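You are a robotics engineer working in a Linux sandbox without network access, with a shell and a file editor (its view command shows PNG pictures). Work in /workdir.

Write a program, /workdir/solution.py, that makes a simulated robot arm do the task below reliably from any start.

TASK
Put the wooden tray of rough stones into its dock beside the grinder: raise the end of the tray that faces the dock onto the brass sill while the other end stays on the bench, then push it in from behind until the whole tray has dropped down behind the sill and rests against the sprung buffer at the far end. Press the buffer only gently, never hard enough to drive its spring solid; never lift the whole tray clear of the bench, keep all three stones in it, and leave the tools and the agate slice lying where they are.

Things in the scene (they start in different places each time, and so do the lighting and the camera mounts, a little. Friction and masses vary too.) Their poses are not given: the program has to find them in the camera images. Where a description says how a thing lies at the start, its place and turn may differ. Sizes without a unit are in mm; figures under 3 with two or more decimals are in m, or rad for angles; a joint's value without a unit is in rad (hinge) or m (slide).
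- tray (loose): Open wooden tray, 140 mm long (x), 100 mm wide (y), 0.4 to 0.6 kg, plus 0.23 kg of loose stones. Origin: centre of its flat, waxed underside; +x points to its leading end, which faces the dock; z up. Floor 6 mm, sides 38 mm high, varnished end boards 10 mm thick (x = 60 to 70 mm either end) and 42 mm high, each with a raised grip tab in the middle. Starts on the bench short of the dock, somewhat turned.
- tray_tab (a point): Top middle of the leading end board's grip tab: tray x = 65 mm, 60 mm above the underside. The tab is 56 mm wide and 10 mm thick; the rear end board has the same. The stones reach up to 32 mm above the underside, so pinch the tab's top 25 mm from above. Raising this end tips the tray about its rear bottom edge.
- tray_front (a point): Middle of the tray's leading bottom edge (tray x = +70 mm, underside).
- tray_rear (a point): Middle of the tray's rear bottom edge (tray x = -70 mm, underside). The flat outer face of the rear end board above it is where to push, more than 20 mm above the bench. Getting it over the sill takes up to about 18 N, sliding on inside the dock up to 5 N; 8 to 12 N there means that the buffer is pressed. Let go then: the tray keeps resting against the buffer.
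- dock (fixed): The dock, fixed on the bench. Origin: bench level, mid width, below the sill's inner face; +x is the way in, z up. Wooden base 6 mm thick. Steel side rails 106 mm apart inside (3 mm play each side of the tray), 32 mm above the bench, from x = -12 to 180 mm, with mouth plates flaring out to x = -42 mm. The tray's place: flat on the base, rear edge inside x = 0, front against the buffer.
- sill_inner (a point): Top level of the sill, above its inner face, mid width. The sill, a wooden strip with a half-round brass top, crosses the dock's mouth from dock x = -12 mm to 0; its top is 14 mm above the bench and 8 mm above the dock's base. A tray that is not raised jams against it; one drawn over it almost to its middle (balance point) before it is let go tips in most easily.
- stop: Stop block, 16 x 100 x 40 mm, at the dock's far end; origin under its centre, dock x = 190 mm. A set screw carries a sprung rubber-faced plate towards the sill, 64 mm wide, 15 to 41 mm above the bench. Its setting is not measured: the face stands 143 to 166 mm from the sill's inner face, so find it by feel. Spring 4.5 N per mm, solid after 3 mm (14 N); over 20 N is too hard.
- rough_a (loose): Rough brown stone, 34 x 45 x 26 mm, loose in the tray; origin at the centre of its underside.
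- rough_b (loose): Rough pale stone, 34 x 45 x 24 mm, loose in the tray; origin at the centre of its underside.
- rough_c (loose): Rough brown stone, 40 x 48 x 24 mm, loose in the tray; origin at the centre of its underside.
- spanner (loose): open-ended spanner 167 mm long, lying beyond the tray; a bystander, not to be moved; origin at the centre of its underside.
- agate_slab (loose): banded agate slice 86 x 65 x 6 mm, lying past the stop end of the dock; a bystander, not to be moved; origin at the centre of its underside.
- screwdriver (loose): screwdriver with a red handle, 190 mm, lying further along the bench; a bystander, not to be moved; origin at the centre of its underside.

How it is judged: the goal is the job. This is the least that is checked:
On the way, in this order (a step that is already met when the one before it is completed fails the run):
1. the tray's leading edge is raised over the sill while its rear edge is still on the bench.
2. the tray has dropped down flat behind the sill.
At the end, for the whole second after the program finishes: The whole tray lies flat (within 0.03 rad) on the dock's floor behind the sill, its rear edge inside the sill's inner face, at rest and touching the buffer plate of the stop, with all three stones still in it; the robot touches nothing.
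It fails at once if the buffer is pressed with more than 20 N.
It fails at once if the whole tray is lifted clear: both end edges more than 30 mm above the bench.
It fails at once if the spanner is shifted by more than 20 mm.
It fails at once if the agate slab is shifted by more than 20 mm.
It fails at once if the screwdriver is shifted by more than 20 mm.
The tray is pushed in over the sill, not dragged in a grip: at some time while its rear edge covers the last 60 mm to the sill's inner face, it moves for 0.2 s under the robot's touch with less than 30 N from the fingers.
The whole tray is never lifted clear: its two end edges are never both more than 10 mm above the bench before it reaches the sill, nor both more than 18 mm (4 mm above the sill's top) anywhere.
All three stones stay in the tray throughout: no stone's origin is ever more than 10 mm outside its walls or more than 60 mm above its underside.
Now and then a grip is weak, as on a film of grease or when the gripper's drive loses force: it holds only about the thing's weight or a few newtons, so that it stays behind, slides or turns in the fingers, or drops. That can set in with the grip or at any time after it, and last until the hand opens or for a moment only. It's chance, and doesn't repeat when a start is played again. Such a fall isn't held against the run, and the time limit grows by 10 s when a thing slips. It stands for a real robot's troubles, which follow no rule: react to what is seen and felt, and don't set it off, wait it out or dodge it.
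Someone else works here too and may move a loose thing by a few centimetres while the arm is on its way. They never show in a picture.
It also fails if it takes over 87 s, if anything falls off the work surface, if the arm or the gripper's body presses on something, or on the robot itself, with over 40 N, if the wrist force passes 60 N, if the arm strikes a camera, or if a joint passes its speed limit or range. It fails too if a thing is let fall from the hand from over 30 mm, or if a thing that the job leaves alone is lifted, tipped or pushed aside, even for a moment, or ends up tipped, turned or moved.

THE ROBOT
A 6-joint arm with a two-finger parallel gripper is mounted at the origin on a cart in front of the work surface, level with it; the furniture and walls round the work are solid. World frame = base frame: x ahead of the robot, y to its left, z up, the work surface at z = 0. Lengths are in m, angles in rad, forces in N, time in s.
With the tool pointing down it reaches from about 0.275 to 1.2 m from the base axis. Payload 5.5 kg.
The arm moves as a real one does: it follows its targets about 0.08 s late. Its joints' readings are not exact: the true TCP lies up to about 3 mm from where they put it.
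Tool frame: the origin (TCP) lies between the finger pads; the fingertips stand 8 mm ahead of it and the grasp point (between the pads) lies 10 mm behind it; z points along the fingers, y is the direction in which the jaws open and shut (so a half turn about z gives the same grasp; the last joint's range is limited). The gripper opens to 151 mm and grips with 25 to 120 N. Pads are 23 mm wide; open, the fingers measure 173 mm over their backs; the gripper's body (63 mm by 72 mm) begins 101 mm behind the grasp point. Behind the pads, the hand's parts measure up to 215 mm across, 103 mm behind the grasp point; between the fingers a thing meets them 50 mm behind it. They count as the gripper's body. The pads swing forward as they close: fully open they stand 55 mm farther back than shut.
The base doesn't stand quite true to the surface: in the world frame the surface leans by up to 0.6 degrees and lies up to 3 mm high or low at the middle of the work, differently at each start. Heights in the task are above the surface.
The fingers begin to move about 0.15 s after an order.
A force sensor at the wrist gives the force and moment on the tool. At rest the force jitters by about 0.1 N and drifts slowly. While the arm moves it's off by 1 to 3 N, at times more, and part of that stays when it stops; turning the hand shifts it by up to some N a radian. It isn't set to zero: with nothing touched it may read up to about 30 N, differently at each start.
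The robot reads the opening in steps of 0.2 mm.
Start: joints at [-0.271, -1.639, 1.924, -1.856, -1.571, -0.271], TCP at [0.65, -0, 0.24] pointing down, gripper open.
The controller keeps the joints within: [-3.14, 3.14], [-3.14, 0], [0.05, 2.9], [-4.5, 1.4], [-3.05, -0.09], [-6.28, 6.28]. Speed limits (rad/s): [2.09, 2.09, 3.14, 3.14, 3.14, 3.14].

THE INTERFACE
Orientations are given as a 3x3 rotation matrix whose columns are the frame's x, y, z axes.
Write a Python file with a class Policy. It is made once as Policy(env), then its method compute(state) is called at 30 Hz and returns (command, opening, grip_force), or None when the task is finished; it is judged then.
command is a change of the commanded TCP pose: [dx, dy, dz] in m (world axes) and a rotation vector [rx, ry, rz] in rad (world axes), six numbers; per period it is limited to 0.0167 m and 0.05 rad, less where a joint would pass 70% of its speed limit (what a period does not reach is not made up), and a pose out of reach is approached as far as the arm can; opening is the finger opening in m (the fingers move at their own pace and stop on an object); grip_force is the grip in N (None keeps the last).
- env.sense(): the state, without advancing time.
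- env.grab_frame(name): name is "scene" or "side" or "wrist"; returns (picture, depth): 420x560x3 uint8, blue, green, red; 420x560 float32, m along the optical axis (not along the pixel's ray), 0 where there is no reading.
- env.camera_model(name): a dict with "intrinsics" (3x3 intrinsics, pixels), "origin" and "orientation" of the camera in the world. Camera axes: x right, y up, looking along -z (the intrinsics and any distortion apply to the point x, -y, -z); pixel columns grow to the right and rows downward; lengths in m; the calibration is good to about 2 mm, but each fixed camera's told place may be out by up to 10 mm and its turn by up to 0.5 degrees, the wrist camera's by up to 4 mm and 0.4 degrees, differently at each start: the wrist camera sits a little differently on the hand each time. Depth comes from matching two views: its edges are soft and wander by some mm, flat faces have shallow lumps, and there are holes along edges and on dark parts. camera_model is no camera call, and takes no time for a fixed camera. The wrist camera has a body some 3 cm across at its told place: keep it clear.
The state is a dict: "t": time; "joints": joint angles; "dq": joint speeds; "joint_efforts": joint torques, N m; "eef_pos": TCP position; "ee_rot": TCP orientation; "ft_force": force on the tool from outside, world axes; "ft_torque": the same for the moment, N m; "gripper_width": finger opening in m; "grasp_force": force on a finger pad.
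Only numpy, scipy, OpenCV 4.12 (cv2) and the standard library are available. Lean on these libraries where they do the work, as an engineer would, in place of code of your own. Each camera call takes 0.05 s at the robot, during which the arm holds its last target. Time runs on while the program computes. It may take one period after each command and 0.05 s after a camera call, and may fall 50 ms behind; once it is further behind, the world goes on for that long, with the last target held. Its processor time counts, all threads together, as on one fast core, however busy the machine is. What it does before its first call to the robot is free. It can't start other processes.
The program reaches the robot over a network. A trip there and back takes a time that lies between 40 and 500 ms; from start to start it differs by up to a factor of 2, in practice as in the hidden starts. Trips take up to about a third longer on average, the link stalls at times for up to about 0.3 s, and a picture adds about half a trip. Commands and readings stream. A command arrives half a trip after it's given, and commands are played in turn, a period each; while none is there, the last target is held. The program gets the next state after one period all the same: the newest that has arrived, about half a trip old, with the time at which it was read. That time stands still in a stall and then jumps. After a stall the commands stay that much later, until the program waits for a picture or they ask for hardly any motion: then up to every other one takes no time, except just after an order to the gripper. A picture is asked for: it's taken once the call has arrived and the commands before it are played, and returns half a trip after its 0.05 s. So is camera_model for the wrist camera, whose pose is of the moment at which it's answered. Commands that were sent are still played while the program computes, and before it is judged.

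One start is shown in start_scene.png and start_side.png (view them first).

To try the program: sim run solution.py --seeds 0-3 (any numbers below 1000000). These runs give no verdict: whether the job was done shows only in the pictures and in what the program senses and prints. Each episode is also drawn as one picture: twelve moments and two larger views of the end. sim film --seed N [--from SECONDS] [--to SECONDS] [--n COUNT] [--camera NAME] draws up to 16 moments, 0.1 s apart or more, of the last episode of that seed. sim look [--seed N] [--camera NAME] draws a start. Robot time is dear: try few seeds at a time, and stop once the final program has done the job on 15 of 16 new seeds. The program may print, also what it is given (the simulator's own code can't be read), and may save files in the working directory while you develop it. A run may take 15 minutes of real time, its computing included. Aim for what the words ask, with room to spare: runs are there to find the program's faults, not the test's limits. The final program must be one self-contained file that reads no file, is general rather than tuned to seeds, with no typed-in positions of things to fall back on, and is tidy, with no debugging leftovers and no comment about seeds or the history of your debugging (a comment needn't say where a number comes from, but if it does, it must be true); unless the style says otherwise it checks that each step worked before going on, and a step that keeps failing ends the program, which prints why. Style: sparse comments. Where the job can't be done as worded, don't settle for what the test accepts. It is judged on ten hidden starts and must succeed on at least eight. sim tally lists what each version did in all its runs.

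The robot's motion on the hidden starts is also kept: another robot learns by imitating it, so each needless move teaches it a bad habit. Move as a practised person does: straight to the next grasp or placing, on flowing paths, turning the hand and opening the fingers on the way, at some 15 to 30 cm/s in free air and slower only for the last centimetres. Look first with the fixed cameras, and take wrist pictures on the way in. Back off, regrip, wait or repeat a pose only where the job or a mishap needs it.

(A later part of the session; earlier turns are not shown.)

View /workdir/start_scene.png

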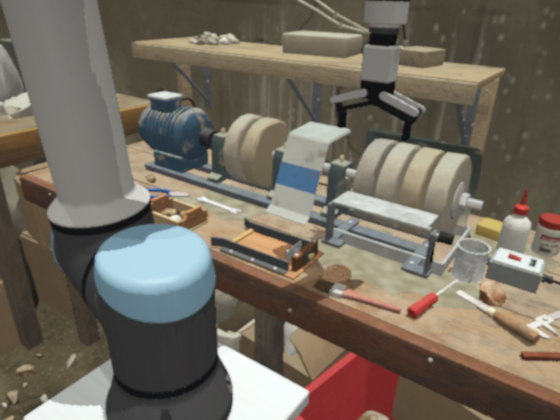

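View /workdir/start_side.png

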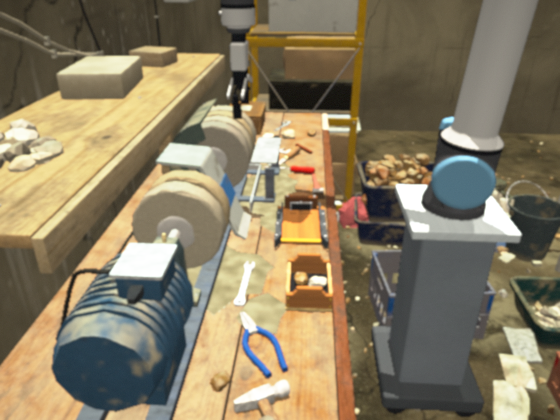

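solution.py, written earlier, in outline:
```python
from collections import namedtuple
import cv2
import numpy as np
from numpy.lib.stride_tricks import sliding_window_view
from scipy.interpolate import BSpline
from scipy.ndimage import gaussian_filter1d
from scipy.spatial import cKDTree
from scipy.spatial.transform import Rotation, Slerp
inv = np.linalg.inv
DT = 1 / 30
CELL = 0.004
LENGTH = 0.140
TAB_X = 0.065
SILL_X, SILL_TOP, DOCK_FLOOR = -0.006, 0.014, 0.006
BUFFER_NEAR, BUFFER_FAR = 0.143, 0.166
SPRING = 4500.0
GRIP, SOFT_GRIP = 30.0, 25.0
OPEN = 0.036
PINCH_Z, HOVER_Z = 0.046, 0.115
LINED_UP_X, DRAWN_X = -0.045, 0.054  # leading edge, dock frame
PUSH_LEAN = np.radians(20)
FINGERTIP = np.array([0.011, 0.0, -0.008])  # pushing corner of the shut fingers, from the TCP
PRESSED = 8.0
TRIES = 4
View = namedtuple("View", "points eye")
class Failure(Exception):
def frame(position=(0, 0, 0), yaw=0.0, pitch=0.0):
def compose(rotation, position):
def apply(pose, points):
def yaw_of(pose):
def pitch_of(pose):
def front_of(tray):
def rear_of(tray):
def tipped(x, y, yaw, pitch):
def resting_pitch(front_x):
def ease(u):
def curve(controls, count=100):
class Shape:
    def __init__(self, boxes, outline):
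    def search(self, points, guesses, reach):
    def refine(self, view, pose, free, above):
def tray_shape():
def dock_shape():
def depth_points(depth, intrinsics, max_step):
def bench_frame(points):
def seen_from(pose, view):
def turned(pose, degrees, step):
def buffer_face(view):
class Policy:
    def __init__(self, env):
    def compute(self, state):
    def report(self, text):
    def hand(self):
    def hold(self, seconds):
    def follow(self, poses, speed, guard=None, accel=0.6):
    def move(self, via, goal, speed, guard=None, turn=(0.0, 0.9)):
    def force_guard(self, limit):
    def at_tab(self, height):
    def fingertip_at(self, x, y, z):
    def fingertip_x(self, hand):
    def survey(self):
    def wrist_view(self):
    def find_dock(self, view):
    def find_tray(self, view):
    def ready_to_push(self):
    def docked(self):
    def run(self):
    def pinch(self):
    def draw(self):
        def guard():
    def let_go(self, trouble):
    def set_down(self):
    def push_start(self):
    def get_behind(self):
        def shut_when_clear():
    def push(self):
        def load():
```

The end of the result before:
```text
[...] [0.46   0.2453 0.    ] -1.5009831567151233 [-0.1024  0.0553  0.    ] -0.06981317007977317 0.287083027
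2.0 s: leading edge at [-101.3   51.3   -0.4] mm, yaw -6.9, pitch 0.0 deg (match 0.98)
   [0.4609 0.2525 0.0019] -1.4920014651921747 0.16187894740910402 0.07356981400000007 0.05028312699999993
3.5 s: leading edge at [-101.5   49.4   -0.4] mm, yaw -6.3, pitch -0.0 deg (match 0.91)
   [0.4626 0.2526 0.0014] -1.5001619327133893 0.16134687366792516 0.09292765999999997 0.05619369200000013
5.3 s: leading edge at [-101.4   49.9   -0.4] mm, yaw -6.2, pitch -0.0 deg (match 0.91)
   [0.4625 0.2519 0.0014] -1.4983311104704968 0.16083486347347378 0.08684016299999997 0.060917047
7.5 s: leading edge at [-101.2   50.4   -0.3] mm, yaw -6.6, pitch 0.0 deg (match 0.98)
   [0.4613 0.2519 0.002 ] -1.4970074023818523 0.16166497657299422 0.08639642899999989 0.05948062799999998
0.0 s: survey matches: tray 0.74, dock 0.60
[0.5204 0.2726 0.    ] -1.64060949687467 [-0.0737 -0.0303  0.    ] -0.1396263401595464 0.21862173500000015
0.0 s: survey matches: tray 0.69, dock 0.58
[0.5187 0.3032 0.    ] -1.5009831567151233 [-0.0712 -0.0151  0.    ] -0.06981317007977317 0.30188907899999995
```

```bash
cd /workdir; mkdir -p logs; cat > wrap.txt <<'E'

import pickle as _pk, os as _os, time as _tm
_Base=Policy
class _Env:
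    def __init__(s,e): s.e=e; s.shots=[]
    def sense(s): return s.e.sense()
    def camera_model(s,n): return s.e.camera_model(n)
    def grab_frame(s,n):
        f=s.e.grab_frame(n); s.shots.append((n,f,s.e.sense())); return f
class Policy(_Base):
    def __init__(s,env):
        super().__init__(_Env(env)); s.log=[]
    def compute(s,st):
        r=super().compute(st)
        g=s.script; names=[]
        while g is not None and getattr(g,'gi_frame',None): names.append(g.gi_code.co_name); g=g.gi_yieldfrom
        s.log.append((st,s.target,names[1] if len(names)>1 else '',s.opening))
        if r is None:
            n=f"/workdir/logs/{len(_os.listdir('/workdir/logs')):03d}_{_os.getpid()}.pkl"; print(n)
            _pk.dump(dict(log=s.log,shots=s.env.shots,dock=s.dock,upright=s.upright,mount=s.mount,K=s.intrinsics),open(n,'wb'))
        return r
E
cat > dev.sh <<'E'
cat solution.py wrap.txt > dev.py; sim run dev.py --seeds $1
E
cat > show.py <<'E'
import pickle,sys,numpy as np
from solution import *
np.set_printoptions(precision=1,suppress=True,linewidth=170,floatmode='fixed',sign=' ')
d=pickle.load(open(sys.argv[1],'rb'));k=int(sys.argv[2]);sel=sys.argv[3:]
D=d['dock'];z=None;last=None
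for i,(st,tg,name,op) in enumerate(d['log']):
    if z is None or (name!=last and name in('pinch',)): z=st['ft_force'];zt=st['ft_torque']
    last=name
    if i%k or (sel and name not in sel): continue
    print(f"{st['t']:5.2f} {name:10s}",apply(inv(D),tg[:3,3])*1000,apply(inv(D),st['eef_pos'])*1000,'F',(st['ft_force']-z)@D[:3,:3],'M',10*(st['ft_torque']-zt)@D[:3,:3],f"w {st['gripper_width']*1000:.1f} g {st['grasp_force']:.1f}")
E
bash dev.sh 1; python3 show.py logs/000* 3
```

```text
seed 1: ran (17.14 s, 0.41 s of it while the program computed)
  peaks (forces smoothed over 0.04 s; joint_speed as a share of its limit): {'wrist_N': 8.68, 'joint_speed': 0.27}
  printed:
    0.0 s: survey matches: tray 0.73, dock 0.75
    3.2 s: leading edge at [-101.6   49.5   -0.3] mm, yaw -6.4, pitch 0.0 deg (match 0.90)
    4.9 s: leading edge at [-1.04e+02  5.01e+01  1.00e-01] mm, yaw -6.3, pitch 0.0 deg (match 0.84)
    4.9 s: pinched; camera offset -2.5 mm
    8.1 s: leading edge at [52.8 -0.1 25.4] mm, yaw -0.0, pitch 10.2 deg (match 0.77)
    14.2 s: buffer felt at 164.3 mm (seen at 161.7) with 8.1 N
    stopped: the wrist camera does not find the tray
    /workdir/logs/000_1247.pkl
seed 1 drawn, picture: /workdir/pics/film_6_1.png
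1 run
 0.00 move       [ 262.3  168.3  239.9] [ 262.4  168.4  239.9] F [ 0.0  0.0  0.0] M [ 0.0  0.0  0.0] w 150.8 g 0.0
 0.93 move       [ 260.3  167.0  239.8] [ 262.4  168.4  239.9] F [-0.1 -0.1  0.0] M [-0.0 -0.1  0.1] w 150.8 g 0.0
 1.01 move       [ 254.9  163.5  239.8] [ 262.4  168.4  239.9] F [ 0.0 -0.0 -0.0] M [ 0.1 -0.1 -0.1] w 150.8 g 0.0
 1.12 move       [ 244.1  156.5  239.5] [ 261.7  168.0  239.8] F [ 0.4  0.5 -0.1] M [ 0.5 -0.9 -0.0] w 150.8 g 0.0
 1.23 move       [ 228.0  146.6  238.6] [ 258.6  165.9  239.8] F [ 0.7  0.4  0.3] M [ 1.0 -1.6  0.0] w 141.7 g 0.0
 1.32 move       [ 206.7  134.2  236.8] [ 252.1  161.6  239.7] F [ 1.0  0.7  0.7] M [ 1.2 -1.9 -0.0] w 129.5 g 0.0
 1.43 move       [ 182.4  121.1  233.7] [ 238.8  153.2  239.2] F [-3.4 -0.5 -0.5] M [-3.0  5.0  0.0] w 111.3 g 0.0
 1.52 move       [ 157.5  108.9  229.5] [ 223.5  144.0  238.3] F [ 1.1  0.9  0.5] M [ 1.2 -2.2  0.0] w 91.4 g 0.0
 1.62 move       [ 132.4   97.8  224.0] [ 201.6  131.5  236.2] F [-0.3 -0.2 -0.6] M [ 0.3 -0.8  0.0] w 73.8 g 0.0
 1.73 move       [ 107.1   87.9  217.3] [ 177.1  118.7  233.0] F [ 0.1 -0.7 -0.0] M [-0.2 -0.1  0.1] w 57.9 g 0.0
 1.82 move       [  81.7   79.3  209.4] [ 152.2  106.7  228.5] F [-0.6  0.3  1.1] M [-0.3 -0.1  0.0] w 41.9 g 0.0
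 1.93 move       [  56.3   71.9  200.2] [ 127.0   95.9  222.7] F [-0.1  0.6  0.6] M [-0.3 -0.1  0.0] w 36.0 g 0.0
 2.02 move       [  31.0   65.9  189.8] [ 101.7   86.2  215.8] F [-0.0 -0.2 -0.1] M [-0.3 -0.1 -0.0] w 36.0 g 0.0
 2.12 move       [   5.9   61.2  178.2] [  76.3   77.8  207.6] F [-1.1 -0.5  0.3] M [-0.3 -0.0 -0.0] w 36.0 g 0.0
 2.23 move       [-18.8  57.9 165.6] [  50.9   70.8  198.2] F [-0.8  1.3 -0.0] M [-0.4  0.0  0.0] w 36.0 g 0.0
 2.33 move       [-43.1  56.0 152.0] [  25.7   65.0  187.5] F [-0.2  0.2  0.6] M [-0.4  0.1 -0.0] w 36.0 g 0.0
 2.42 move       [-65.1  55.3 138.7] [   2.7   61.0  176.7] F [ 0.7 -0.2  0.9] M [-0.4  0.1 -0.1] w 36.0 g 0.0
 2.52 move       [-82.1  55.5 127.7] [-24.0  57.6 162.9] F [-0.9 -0.5  1.0] M [-0.3  0.1  0.0] w 36.0 g 0.0
 2.62 move       [-93.8  56.0 119.8] [-46.0  56.0 150.4] F [-0.7  0.5  1.0] M [-0.4  0.9 -0.0] w 36.0 g 0.0
 2.73 move       [-100.2   56.4  115.4] [-68.8  55.3 136.3] F [-0.1  0.0 -0.0] M [-0.2  1.6  0.0] w 36.0 g 0.0
 2.83 move       [-102.6   56.5  113.7] [-84.7  55.4 125.9] F [-0.8 -0.0 -0.1] M [ 0.0  1.6  0.0] w 36.0 g 0.0
 2.92 pinch      [-103.0   56.5  113.4] [-95.3  55.8 118.6] F [ 0.0  0.0  0.0] M [ 0.0  0.0  0.0] w 36.0 g 0.0
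 3.47 pinch      [-103.6   55.9  111.9] [-102.9   56.6  113.4] F [ 0.7  0.4  0.6] M [-0.1 -1.7  0.0] w 36.0 g 0.0
 3.57 pinch      [-105.9   53.6  105.8] [-102.9   56.5  113.4] F [ 0.8  0.3  0.5] M [-0.1 -1.8  0.0] w 36.0 g 0.0
 3.67 pinch      [-108.5   51.0   94.2] [-103.1   56.4  113.1] F [ 0.9  0.4  0.9] M [ 0.3 -2.1  0.0] w 36.0 g 0.0
 3.75 pinch      [-109.1   50.5   79.5] [-104.1   55.6  110.9] F [ 0.6  1.3  1.1] M [ 0.7 -1.7  0.1] w 36.0 g 0.0
 3.85 pinch      [-109.1   50.5   64.8] [-106.4   53.5  104.5] F [ 0.6  0.7  1.3] M [ 0.0 -1.7  0.0] w 36.0 g 0.0
 3.97 pinch      [-109.1   50.4   53.0] [-108.8   51.0   90.0] F [ 0.3 -0.6 -0.3] M [-0.6 -1.1 -0.0] w 36.0 g 0.0
 4.07 pinch      [-109.1   50.4   47.0] [-109.1   50.6   75.2] F [ 0.2  0.4  0.5] M [-0.0 -1.8  0.1] w 36.0 g 0.0
 4.17 pinch      [-109.1   50.4   45.8] [-109.0   50.4   59.9] F [ 1.0  0.3 -0.1] M [ 0.1 -1.8  0.0] w 36.0 g 0.0
 4.26 pinch      [-109.1   50.4   45.7] [-109.0   50.2   51.4] F [ 1.5  0.2 -0.4] M [ 0.0 -1.9  0.0] w 36.0 g 0.0
 4.37 pinch      [-109.1   50.4   45.7] [-109.0   50.1   46.3] F [ 0.9  0.1  0.0] M [ 0.0 -1.8 -0.0] w 36.0 g 0.0
 4.47 pinch      [-109.1   50.4   45.7] [-109.0   50.3   45.6] F [ 1.0 -0.1  0.3] M [ 0.0 -1.8  0.0] w 36.0 g 0.0
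 4.55 pinch      [-109.1   50.4   45.7] [-109.0   50.4   45.7] F [ 1.0  0.0  0.4] M [ 0.1 -1.8  0.1] w 36.0 g 0.0
 4.99 draw       [-109.0   50.3   45.9] [-109.1   50.7   46.0] F [ 1.4 -0.6  4.4] M [-2.6 -3.5  0.4] w 8.0 g 31.4
 5.10 draw       [-108.8   49.8   47.3] [-109.1   50.7   46.0] F [ 1.2 -0.5  4.2] M [-2.6 -3.6  0.4] w 8.0 g 31.4
 5.20 draw       [-108.0   48.1   50.9] [-109.1   50.7   46.0] F [ 1.3 -0.1  3.7] M [-1.0 -3.5  0.5] w 8.0 g 31.3
 5.31 draw       [-106.4   45.0   56.1] [-108.9   50.1   46.1] F [ 0.4  0.7 -3.7] M [ 3.2  1.2 -0.8] w 8.0 g 30.3
 5.41 draw       [-103.9   40.9   60.9] [-108.5   49.1   47.7] F [ 0.9  0.9 -4.0] M [ 4.2  2.2 -0.9] w 8.0 g 30.3
 5.51 draw       [-100.4   35.6   64.9] [-107.5   47.2   51.7] F [ 0.2  1.3 -3.4] M [ 4.3  3.8 -0.7] w 8.0 g 30.4
 5.61 draw       [-95.9  29.4  67.6] [-105.8   44.0   56.8] F [-0.9  1.3 -3.4] M [ 4.3  5.9 -0.6] w 8.0 g 30.3
 5.71 draw       [-90.8  22.6  68.7] [-103.2   39.7   61.6] F [-0.6  1.2 -3.9] M [ 4.4  7.5 -0.5] w 8.0 g 30.3
 5.81 draw       [-85.3  15.8  68.8] [-99.6  34.2  65.3] F [-0.9  1.2 -3.1] M [ 4.3  8.9 -0.4] w 8.0 g 30.3
 5.91 draw       [-79.3   9.4  68.8] [-95.0  27.9  67.7] F [-1.8  1.1 -2.9] M [ 4.2  9.6 -0.3] w 8.0 g 30.4
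 6.01 draw       [-72.4   3.9  68.8] [-89.7  21.0  68.5] F [-1.0  1.3 -2.5] M [ 4.0  9.7 -0.4] w 8.0 g 30.4
 6.10 draw       [-64.3   0.3  68.8] [-84.6  14.8  68.6] F [-1.3  1.1 -2.9] M [ 3.3 10.0 -0.3] w 8.0 g 30.4
 6.20 draw       [-55.4  -0.2  68.8] [-78.4   8.5  68.5] F [-1.8  0.7 -2.5] M [ 2.7 10.5 -0.3] w 8.0 g 30.4
 6.31 draw       [-46.4  -0.2  68.8] [-70.7   2.8  68.5] F [-1.4  0.8 -3.0] M [ 1.2 11.3 -0.4] w 8.0 g 30.4
 6.41 draw       [-37.4  -0.2  68.8] [-62.5  -0.1  68.5] F [-2.0  0.2 -2.2] M [-1.1 11.9 -0.1] w 8.0 g 30.4
 6.52 draw       [-28.4  -0.2  68.8] [-52.8  -0.6  68.5] F [-1.2  0.6 -2.6] M [  0.2  11.6   0.2] w 8.0 g 30.4
 6.61 draw       [-19.4  -0.2  68.8] [-44.5  -0.5  68.5] F [-1.5  0.5 -3.1] M [  0.3  11.6   0.1] w 8.0 g 30.4
 6.70 draw       [-10.4  -0.2  68.8] [-36.3  -0.5  68.5] F [-0.5 -0.2 -2.3] M [  0.2  11.6   0.1] w 8.0 g 30.4
 6.81 draw       [-1.4 -0.2 68.8] [-26.5  -0.5  68.5] F [-1.8  0.8 -3.1] M [  0.3  11.6   0.2] w 8.0 g 30.4
 6.90 draw       [ 7.6 -0.2 68.8] [-18.3  -0.5  68.5] F [-1.3  0.7 -2.9] M [  0.2  11.6   0.1] w 8.0 g 30.4
 7.01 draw       [16.6 -0.2 68.8] [-8.5 -0.5 68.5] F [-1.3  0.3 -2.7] M [  0.2  11.7   0.2] w 8.0 g 30.4
 7.12 draw       [25.6 -0.2 68.8] [ 1.2 -0.5 68.5] F [-2.3  0.2 -2.2] M [  0.3  11.7   0.1] w 8.0 g 30.4
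 7.21 draw       [33.7 -0.2 68.8] [ 9.5 -0.5 68.5] F [-1.3  0.2 -2.8] M [  0.2  11.8   0.1] w 8.0 g 30.4
 7.32 draw       [38.3 -0.2 68.8] [19.2 -0.5 68.5] F [-1.0  0.3 -2.3] M [  0.3  11.6   0.1] w 8.0 g 30.4
 7.41 draw       [40.7 -0.2 68.8] [27.3 -0.5 68.5] F [-0.8  0.3 -2.2] M [  0.2  11.1   0.2] w 8.0 g 30.4
 7.51 let_go     [41.0 -0.2 68.8] [34.6 -0.6 68.5] F [-0.2  0.5 -2.1] M [ 0.2  9.7  0.2] w 8.0 g 30.4
 7.61 let_go     [41.0 -0.2 68.8] [38.5 -0.2 68.7] F [-4.4  0.4  2.2] M [-0.8 20.7  0.1] w 8.0 g 31.1
 7.70 let_go     [41.0 -0.2 68.8] [40.3 -0.1 68.9] F [-4.4  0.6  3.4] M [-0.9 21.8  0.1] w 8.0 g 31.2
 7.79 get_behind [41.0 -0.2 68.9] [40.6 -0.0 68.9] F [-4.8  0.6  3.4] M [-0.8 22.6 -0.0] w 8.0 g 31.2
 8.26 get_behind [40.6 -0.2 70.8] [41.0 -0.2 68.8] F [-0.1  0.9  1.4] M [ 0.2  3.9  0.2] w 36.0 g 0.0
 8.36 get_behind [38.9 -0.2 77.4] [41.0 -0.2 68.8] F [-0.1  1.0  1.3] M [ 0.3  3.9  0.1] w 36.0 g 0.0
 8.45 get_behind [33.7 -0.2 89.2] [40.9 -0.3 69.2] F [-0.2  1.0  0.7] M [ 0.2  3.9  0.2] w 36.0 g 0.0
 8.56 get_behind [ 21.1  -0.1 103.0] [40.2 -0.4 72.3] F [-0.1  0.6  0.1] M [ 0.3  3.6  0.1] w 36.0 g 0.0
 8.64 get_behind [  1.6  -0.1 112.0] [38.3 -0.5 78.7] F [ 0.4  0.3  0.1] M [ 0.1  3.0  0.1] w 36.0 g 0.0
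 8.76 get_behind [-19.7  -0.0 115.2] [30.4 -0.3 93.1] F [ 1.6  1.1  0.8] M [ 0.1  0.9  0.2] w 36.0 g 0.0
 8.86 get_behind [-41.3  -0.0 114.6] [  15.6    0.1  106.0] F [ 2.4  0.6  3.0] M [ 0.2  0.6  0.2] w 36.0 g 0.0
 8.96 get_behind [-62.6   0.0 111.4] [ -4.5   0.4 113.5] F [ 0.2  0.2  2.2] M [ 0.2  3.3  0.3] w 24.3 g 0.0
 9.06 get_behind [-82.9   0.0 104.3] [-26.0   0.3 115.5] F [ 0.1  1.6  1.5] M [ 0.2  5.2  0.2] w 8.5 g 0.0
 9.16 get_behind [-100.5    0.0   92.0] [-47.6   0.2 114.1] F [-0.7  0.5  2.5] M [ 0.2  6.1  0.2] w 0.0 g 0.0
 9.25 get_behind [-112.6    0.0   74.1] [-67.0   0.3 110.3] F [-1.0  1.1  2.8] M [ 0.2  7.1  0.2] w 0.0 g 0.0
 9.36 get_behind [-117.6   -0.0   55.4] [-88.4   0.4 101.3] F [-1.1  0.4  2.9] M [ 0.2  9.1  0.2] w 0.0 g 0.0
 9.46 get_behind [-118.5   -0.0   41.7] [-104.6    0.4   87.2] F [-3.8  0.4  2.1] M [  0.2  11.6   0.3] w 0.0 g 0.0
 9.55 get_behind [-118.3   -0.0   34.2] [-114.1    0.3   70.1] F [-3.3  1.1  2.1] M [  0.3  11.9   0.3] w 0.0 g 0.0
 9.66 get_behind [-118.1   -0.0   31.6] [-118.1   -0.1   51.0] F [-1.4  0.8  0.8] M [  0.3  11.0   0.3] w 0.0 g 0.0
 9.75 push       [-118.1   -0.0   31.4] [-118.4   -0.3   39.7] F [-1.5  0.5  1.3] M [  0.3  10.1   0.3] w 0.0 g 0.0
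 9.86 push       [-117.2   -0.0   31.4] [-118.0   -0.3   33.0] F [-1.0  0.8  1.1] M [ 0.2  9.7  0.3] w 0.0 g 0.0
 9.95 push       [-114.6   -0.0   31.3] [-118.0   -0.2   31.4] F [-1.2  0.5  1.3] M [ 0.2  9.5  0.3] w 0.0 g 0.0
10.06 push       [-110.7   -0.0   31.3] [-117.8   -0.1   31.3] F [-1.5  0.7  1.8] M [ 0.2  9.7  0.3] w 0.0 g 0.0
10.16 push       [-106.7   -0.0   31.2] [-116.5   -0.0   31.4] F [-1.5  0.7  2.2] M [  0.3  10.0   0.2] w 0.0 g 0.0
10.26 push       [-102.7   -0.0   31.1] [-113.4   -0.0   31.3] F [-1.3  0.9  2.2] M [ 0.3  9.5  0.3] w 0.0 g 0.0
10.36 push       [-98.7  -0.0  31.3] [-109.5   -0.0   31.2] F [-1.2  1.0  2.0] M [ 0.2  9.3  0.3] w 0.0 g 0.0
10.46 push       [-94.7  -0.0  32.0] [-105.5   -0.0   31.2] F [-1.4  1.0  2.1] M [ 0.2  9.3  0.3] w 0.0 g 0.0
10.55 push       [-90.6  -0.0  33.5] [-102.0    0.0   31.2] F [-5.9  0.5  2.3] M [-0.1 24.6  0.1] w -0.0 g 1.9
10.66 push       [-85.2   0.0  36.3] [-97.9   0.1  31.5] F [-5.3  0.4  1.8] M [-0.3 24.6 -0.1] w -0.0 g 2.0
10.76 push       [-79.1   0.0  39.6] [-94.2   0.1  32.4] F [-5.9  0.4  1.8] M [-0.4 25.2 -0.0] w -0.0 g 2.1
10.86 push       [-72.9   0.0  42.8] [-89.9   0.1  34.2] F [-6.6  0.5  3.0] M [-0.5 25.3 -0.1] w -0.0 g 2.2
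10.95 push       [-66.2   0.0  44.6] [-84.8   0.2  36.8] F [-6.5  0.6  4.2] M [-0.9 23.9 -0.3] w -0.0 g 2.2
11.06 push       [-59.2   0.0  44.1] [-78.2   0.2  40.5] F [-4.1  0.2  3.6] M [  0.3  16.9   0.3] w -0.0 g 1.3
11.16 push       [-52.3   0.0  42.9] [-71.7   0.1  43.3] F [-2.8  0.7  1.2] M [  0.0  16.3   0.2] w -0.0 g 0.8
11.26 push       [-45.4   0.0  41.6] [-64.9   0.1  44.5] F [-3.1  1.0  1.5] M [  0.1  16.7   0.3] w -0.0 g 0.8
11.36 push       [-38.5   0.0  40.4] [-57.9   0.1  43.9] F [-3.3  1.0  2.0] M [-0.0 15.8  0.3] w -0.0 g 0.9
11.46 push       [-31.6   0.0  39.1] [-51.1   0.2  42.8] F [-3.4  0.8  3.5] M [  0.0  15.4   0.2] w -0.0 g 1.2
11.56 push       [-24.7   0.0  37.9] [-44.2   0.2  41.5] F [-3.6  0.5  3.5] M [  0.1  15.5   0.3] w -0.0 g 1.2
11.66 push       [-17.8   0.0  36.7] [-37.3   0.2  40.3] F [-3.2  0.4  3.4] M [  0.1  15.6   0.2] w -0.0 g 1.2
11.76 push       [-10.9   0.0  35.9] [-30.4   0.2  39.0] F [-3.6  1.0  3.5] M [  0.1  15.8   0.3] w -0.0 g 1.3
11.84 push       [-4.4  0.0 35.8] [-24.7   0.2  38.0] F [-3.3  0.5  4.1] M [  0.1  15.8   0.2] w -0.0 g 1.3
11.95 push       [  0.2   0.0  35.8] [-17.2   0.2  36.7] F [-3.6  1.0  3.7] M [  0.2  16.1   0.3] w -0.0 g 1.3
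12.05 push       [  2.2   0.0  35.8] [-10.1   0.0  35.9] F [-7.5  0.5  3.3] M [-1.3 28.2 -0.3] w -0.0 g 2.6
12.16 push       [  2.6   0.0  35.8] [-3.5  0.1 35.9] F [-4.0  0.9  3.4] M [  0.2  16.6   0.2] w -0.0 g 1.4
12.24 push       [  2.6   0.0  35.8] [-0.0  0.2 35.9] F [-3.5  0.6  3.7] M [  0.3  15.1   0.4] w -0.0 g 1.2
12.36 push       [  3.4   0.0  35.8] [  2.1   0.2  35.9] F [-3.5  0.7  3.5] M [  0.3  16.1   0.3] w -0.0 g 1.3
12.46 push       [  4.2   0.0  35.8] [  2.4   0.2  35.9] F [-3.8  0.5  3.6] M [  0.1  16.6   0.2] w -0.0 g 1.3
12.57 push       [  4.6   0.0  35.8] [  2.7   0.2  35.9] F [-4.0  0.7  3.7] M [  0.3  16.9   0.3] w -0.0 g 1.3
12.66 push       [  5.3   0.0  35.8] [  3.4   0.2  35.9] F [-4.2  0.5  3.9] M [  0.3  17.1   0.3] w -0.0 g 1.4
12.76 push       [  6.0   0.0  35.8] [  4.1   0.2  35.9] F [-3.9  0.4  3.9] M [  0.4  16.3   0.3] w -0.0 g 1.3
12.86 push       [  6.4   0.0  35.8] [  4.5   0.2  35.9] F [-4.4  0.5  3.7] M [  0.2  17.3   0.3] w -0.0 g 1.4
12.96 push       [  7.1   0.0  35.8] [  5.2   0.2  35.9] F [-4.2  0.8  3.7] M [  0.3  16.9   0.3] w -0.0 g 1.3
13.05 push       [  7.8   0.0  35.8] [  5.8   0.2  35.9] F [-3.9  0.6  3.8] M [  0.3  16.7   0.4] w -0.0 g 1.3
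13.17 push       [  8.2   0.0  35.8] [  6.4   0.2  35.9] F [-4.1  0.6  3.8] M [  0.3  16.8   0.3] w -0.0 g 1.4
13.26 push       [  9.0   0.0  35.8] [  7.1   0.2  35.9] F [-4.2  0.8  3.6] M [  0.2  16.7   0.4] w -0.0 g 1.4
13.36 push       [  9.5   0.0  35.8] [  7.6   0.2  35.9] F [-4.1  0.8  3.7] M [  0.2  16.9   0.3] w -0.0 g 1.4
13.46 push       [ 10.1   0.0  35.8] [  8.2   0.2  35.9] F [-4.1  0.9  3.8] M [  0.3  16.8   0.4] w -0.0 g 1.4
13.56 push       [ 10.9   0.0  35.8] [  8.9   0.2  35.9] F [-3.9  0.9  3.8] M [  0.4  16.3   0.4] w -0.0 g 1.3
13.64 push       [ 11.2   0.0  35.8] [  9.3   0.2  35.9] F [-4.2  0.8  3.6] M [  0.2  17.0   0.3] w -0.0 g 1.4
13.76 push       [ 11.7   0.0  35.8] [ 10.0   0.2  35.9] F [-5.4  0.6  4.1] M [-0.7 20.5 -0.0] w -0.0 g 2.0
13.86 push       [ 11.8   0.0  35.8] [ 10.6   0.2  35.9] F [-7.2  0.4  4.1] M [-1.7 26.4 -0.4] w -0.0 g 2.8
13.96 push       [ 11.9   0.0  35.8] [ 10.9   0.3  35.9] F [-8.3  0.1  4.4] M [-2.1 30.3 -0.6] w -0.0 g 3.4
14.06 push       [ 12.0   0.0  35.8] [ 11.1   0.3  35.9] F [-9.0  0.1  4.5] M [-2.3 32.9 -0.7] w -0.0 g 3.7
14.16 push       [ 12.0   0.0  35.8] [ 11.2   0.3  35.9] F [-9.4  0.0  4.7] M [-2.6 34.0 -0.8] w -0.0 g 3.9
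14.26 withdraw   [ 11.9   0.0  35.8] [ 11.3   0.3  36.0] F [-9.4  0.0  4.7] M [-2.6 34.7 -0.8] w -0.0 g 4.0
14.36 withdraw   [ 11.4   0.0  35.8] [ 11.3   0.3  35.9] F [-9.6 -0.1  4.7] M [-2.7 35.1 -0.9] w -0.0 g 4.1
14.46 withdraw   [ 10.7   0.0  35.8] [ 11.3   0.3  36.0] F [-9.7 -0.1  4.5] M [-2.7 35.3 -0.9] w -0.0 g 4.1
14.56 withdraw   [ 10.0   0.0  35.8] [ 11.2   0.3  35.9] F [-8.5  0.1  4.3] M [-2.3 31.0 -0.7] w -0.0 g 3.5
14.66 withdraw   [  9.3   0.0  35.8] [ 10.9   0.2  35.9] F [-4.6  0.9  3.3] M [  0.6  18.6   0.5] w -0.0 g 1.6
14.76 withdraw   [  6.9   0.0  35.8] [ 10.4   0.1  35.9] F [-3.2  0.7  2.8] M [-0.3 13.9  0.1] w -0.0 g 0.8
14.86 withdraw   [-0.4  0.0 36.3] [  9.8   0.1  35.8] F [-1.6  0.8  2.0] M [ 0.2  9.8  0.4] w -0.0 g 0.1
14.96 withdraw   [-5.8  0.0 48.1] [ 8.9 -0.0 35.8] F [-0.8  0.5  1.8] M [ 0.2  8.6  0.3] w -0.0 g 0.0
15.06 withdraw   [-10.7   0.0  62.1] [ 5.5 -0.1 35.7] F [-0.5  0.8  1.8] M [ 0.4  7.9  0.3] w -0.0 g 0.0
15.16 withdraw   [-14.7   0.0  75.0] [-1.2 -0.5 38.8] F [-1.4  0.4 -0.5] M [-0.1 11.1  0.2] w -0.0 g 0.0
15.25 withdraw   [-17.2   0.0  82.9] [-6.3 -0.3 49.6] F [-1.3  0.6  1.0] M [ 0.2  9.7  0.3] w -0.0 g 0.0
15.37 withdraw   [-17.9   0.0  85.5] [-11.9   0.0  66.0] F [-0.8  1.1  2.4] M [ 0.3  9.4  0.4] w -0.0 g 0.0
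15.46            [-18.0   0.0  85.8] [-15.4   0.2  76.9] F [-1.3  0.5  2.7] M [ 0.2  9.3  0.4] w -0.0 g 0.0
```

View /workdir/pics/film_6_1.png

```bash
cd /workdir; cat > shots.py <<'E'
import pickle,sys,numpy as np,cv2
d=pickle.load(open(sys.argv[1],'rb'))
im=[f[0] for n,f,s in d['shots'] if n=='wrist']
while len(im)%3: im.append(im[0]*0)
cv2.imwrite('m.png',np.vstack([np.hstack(im[i:i+3]) for i in range(0,len(im),3)]))
E
python3 shots.py logs/000*
```

View /workdir/m.png

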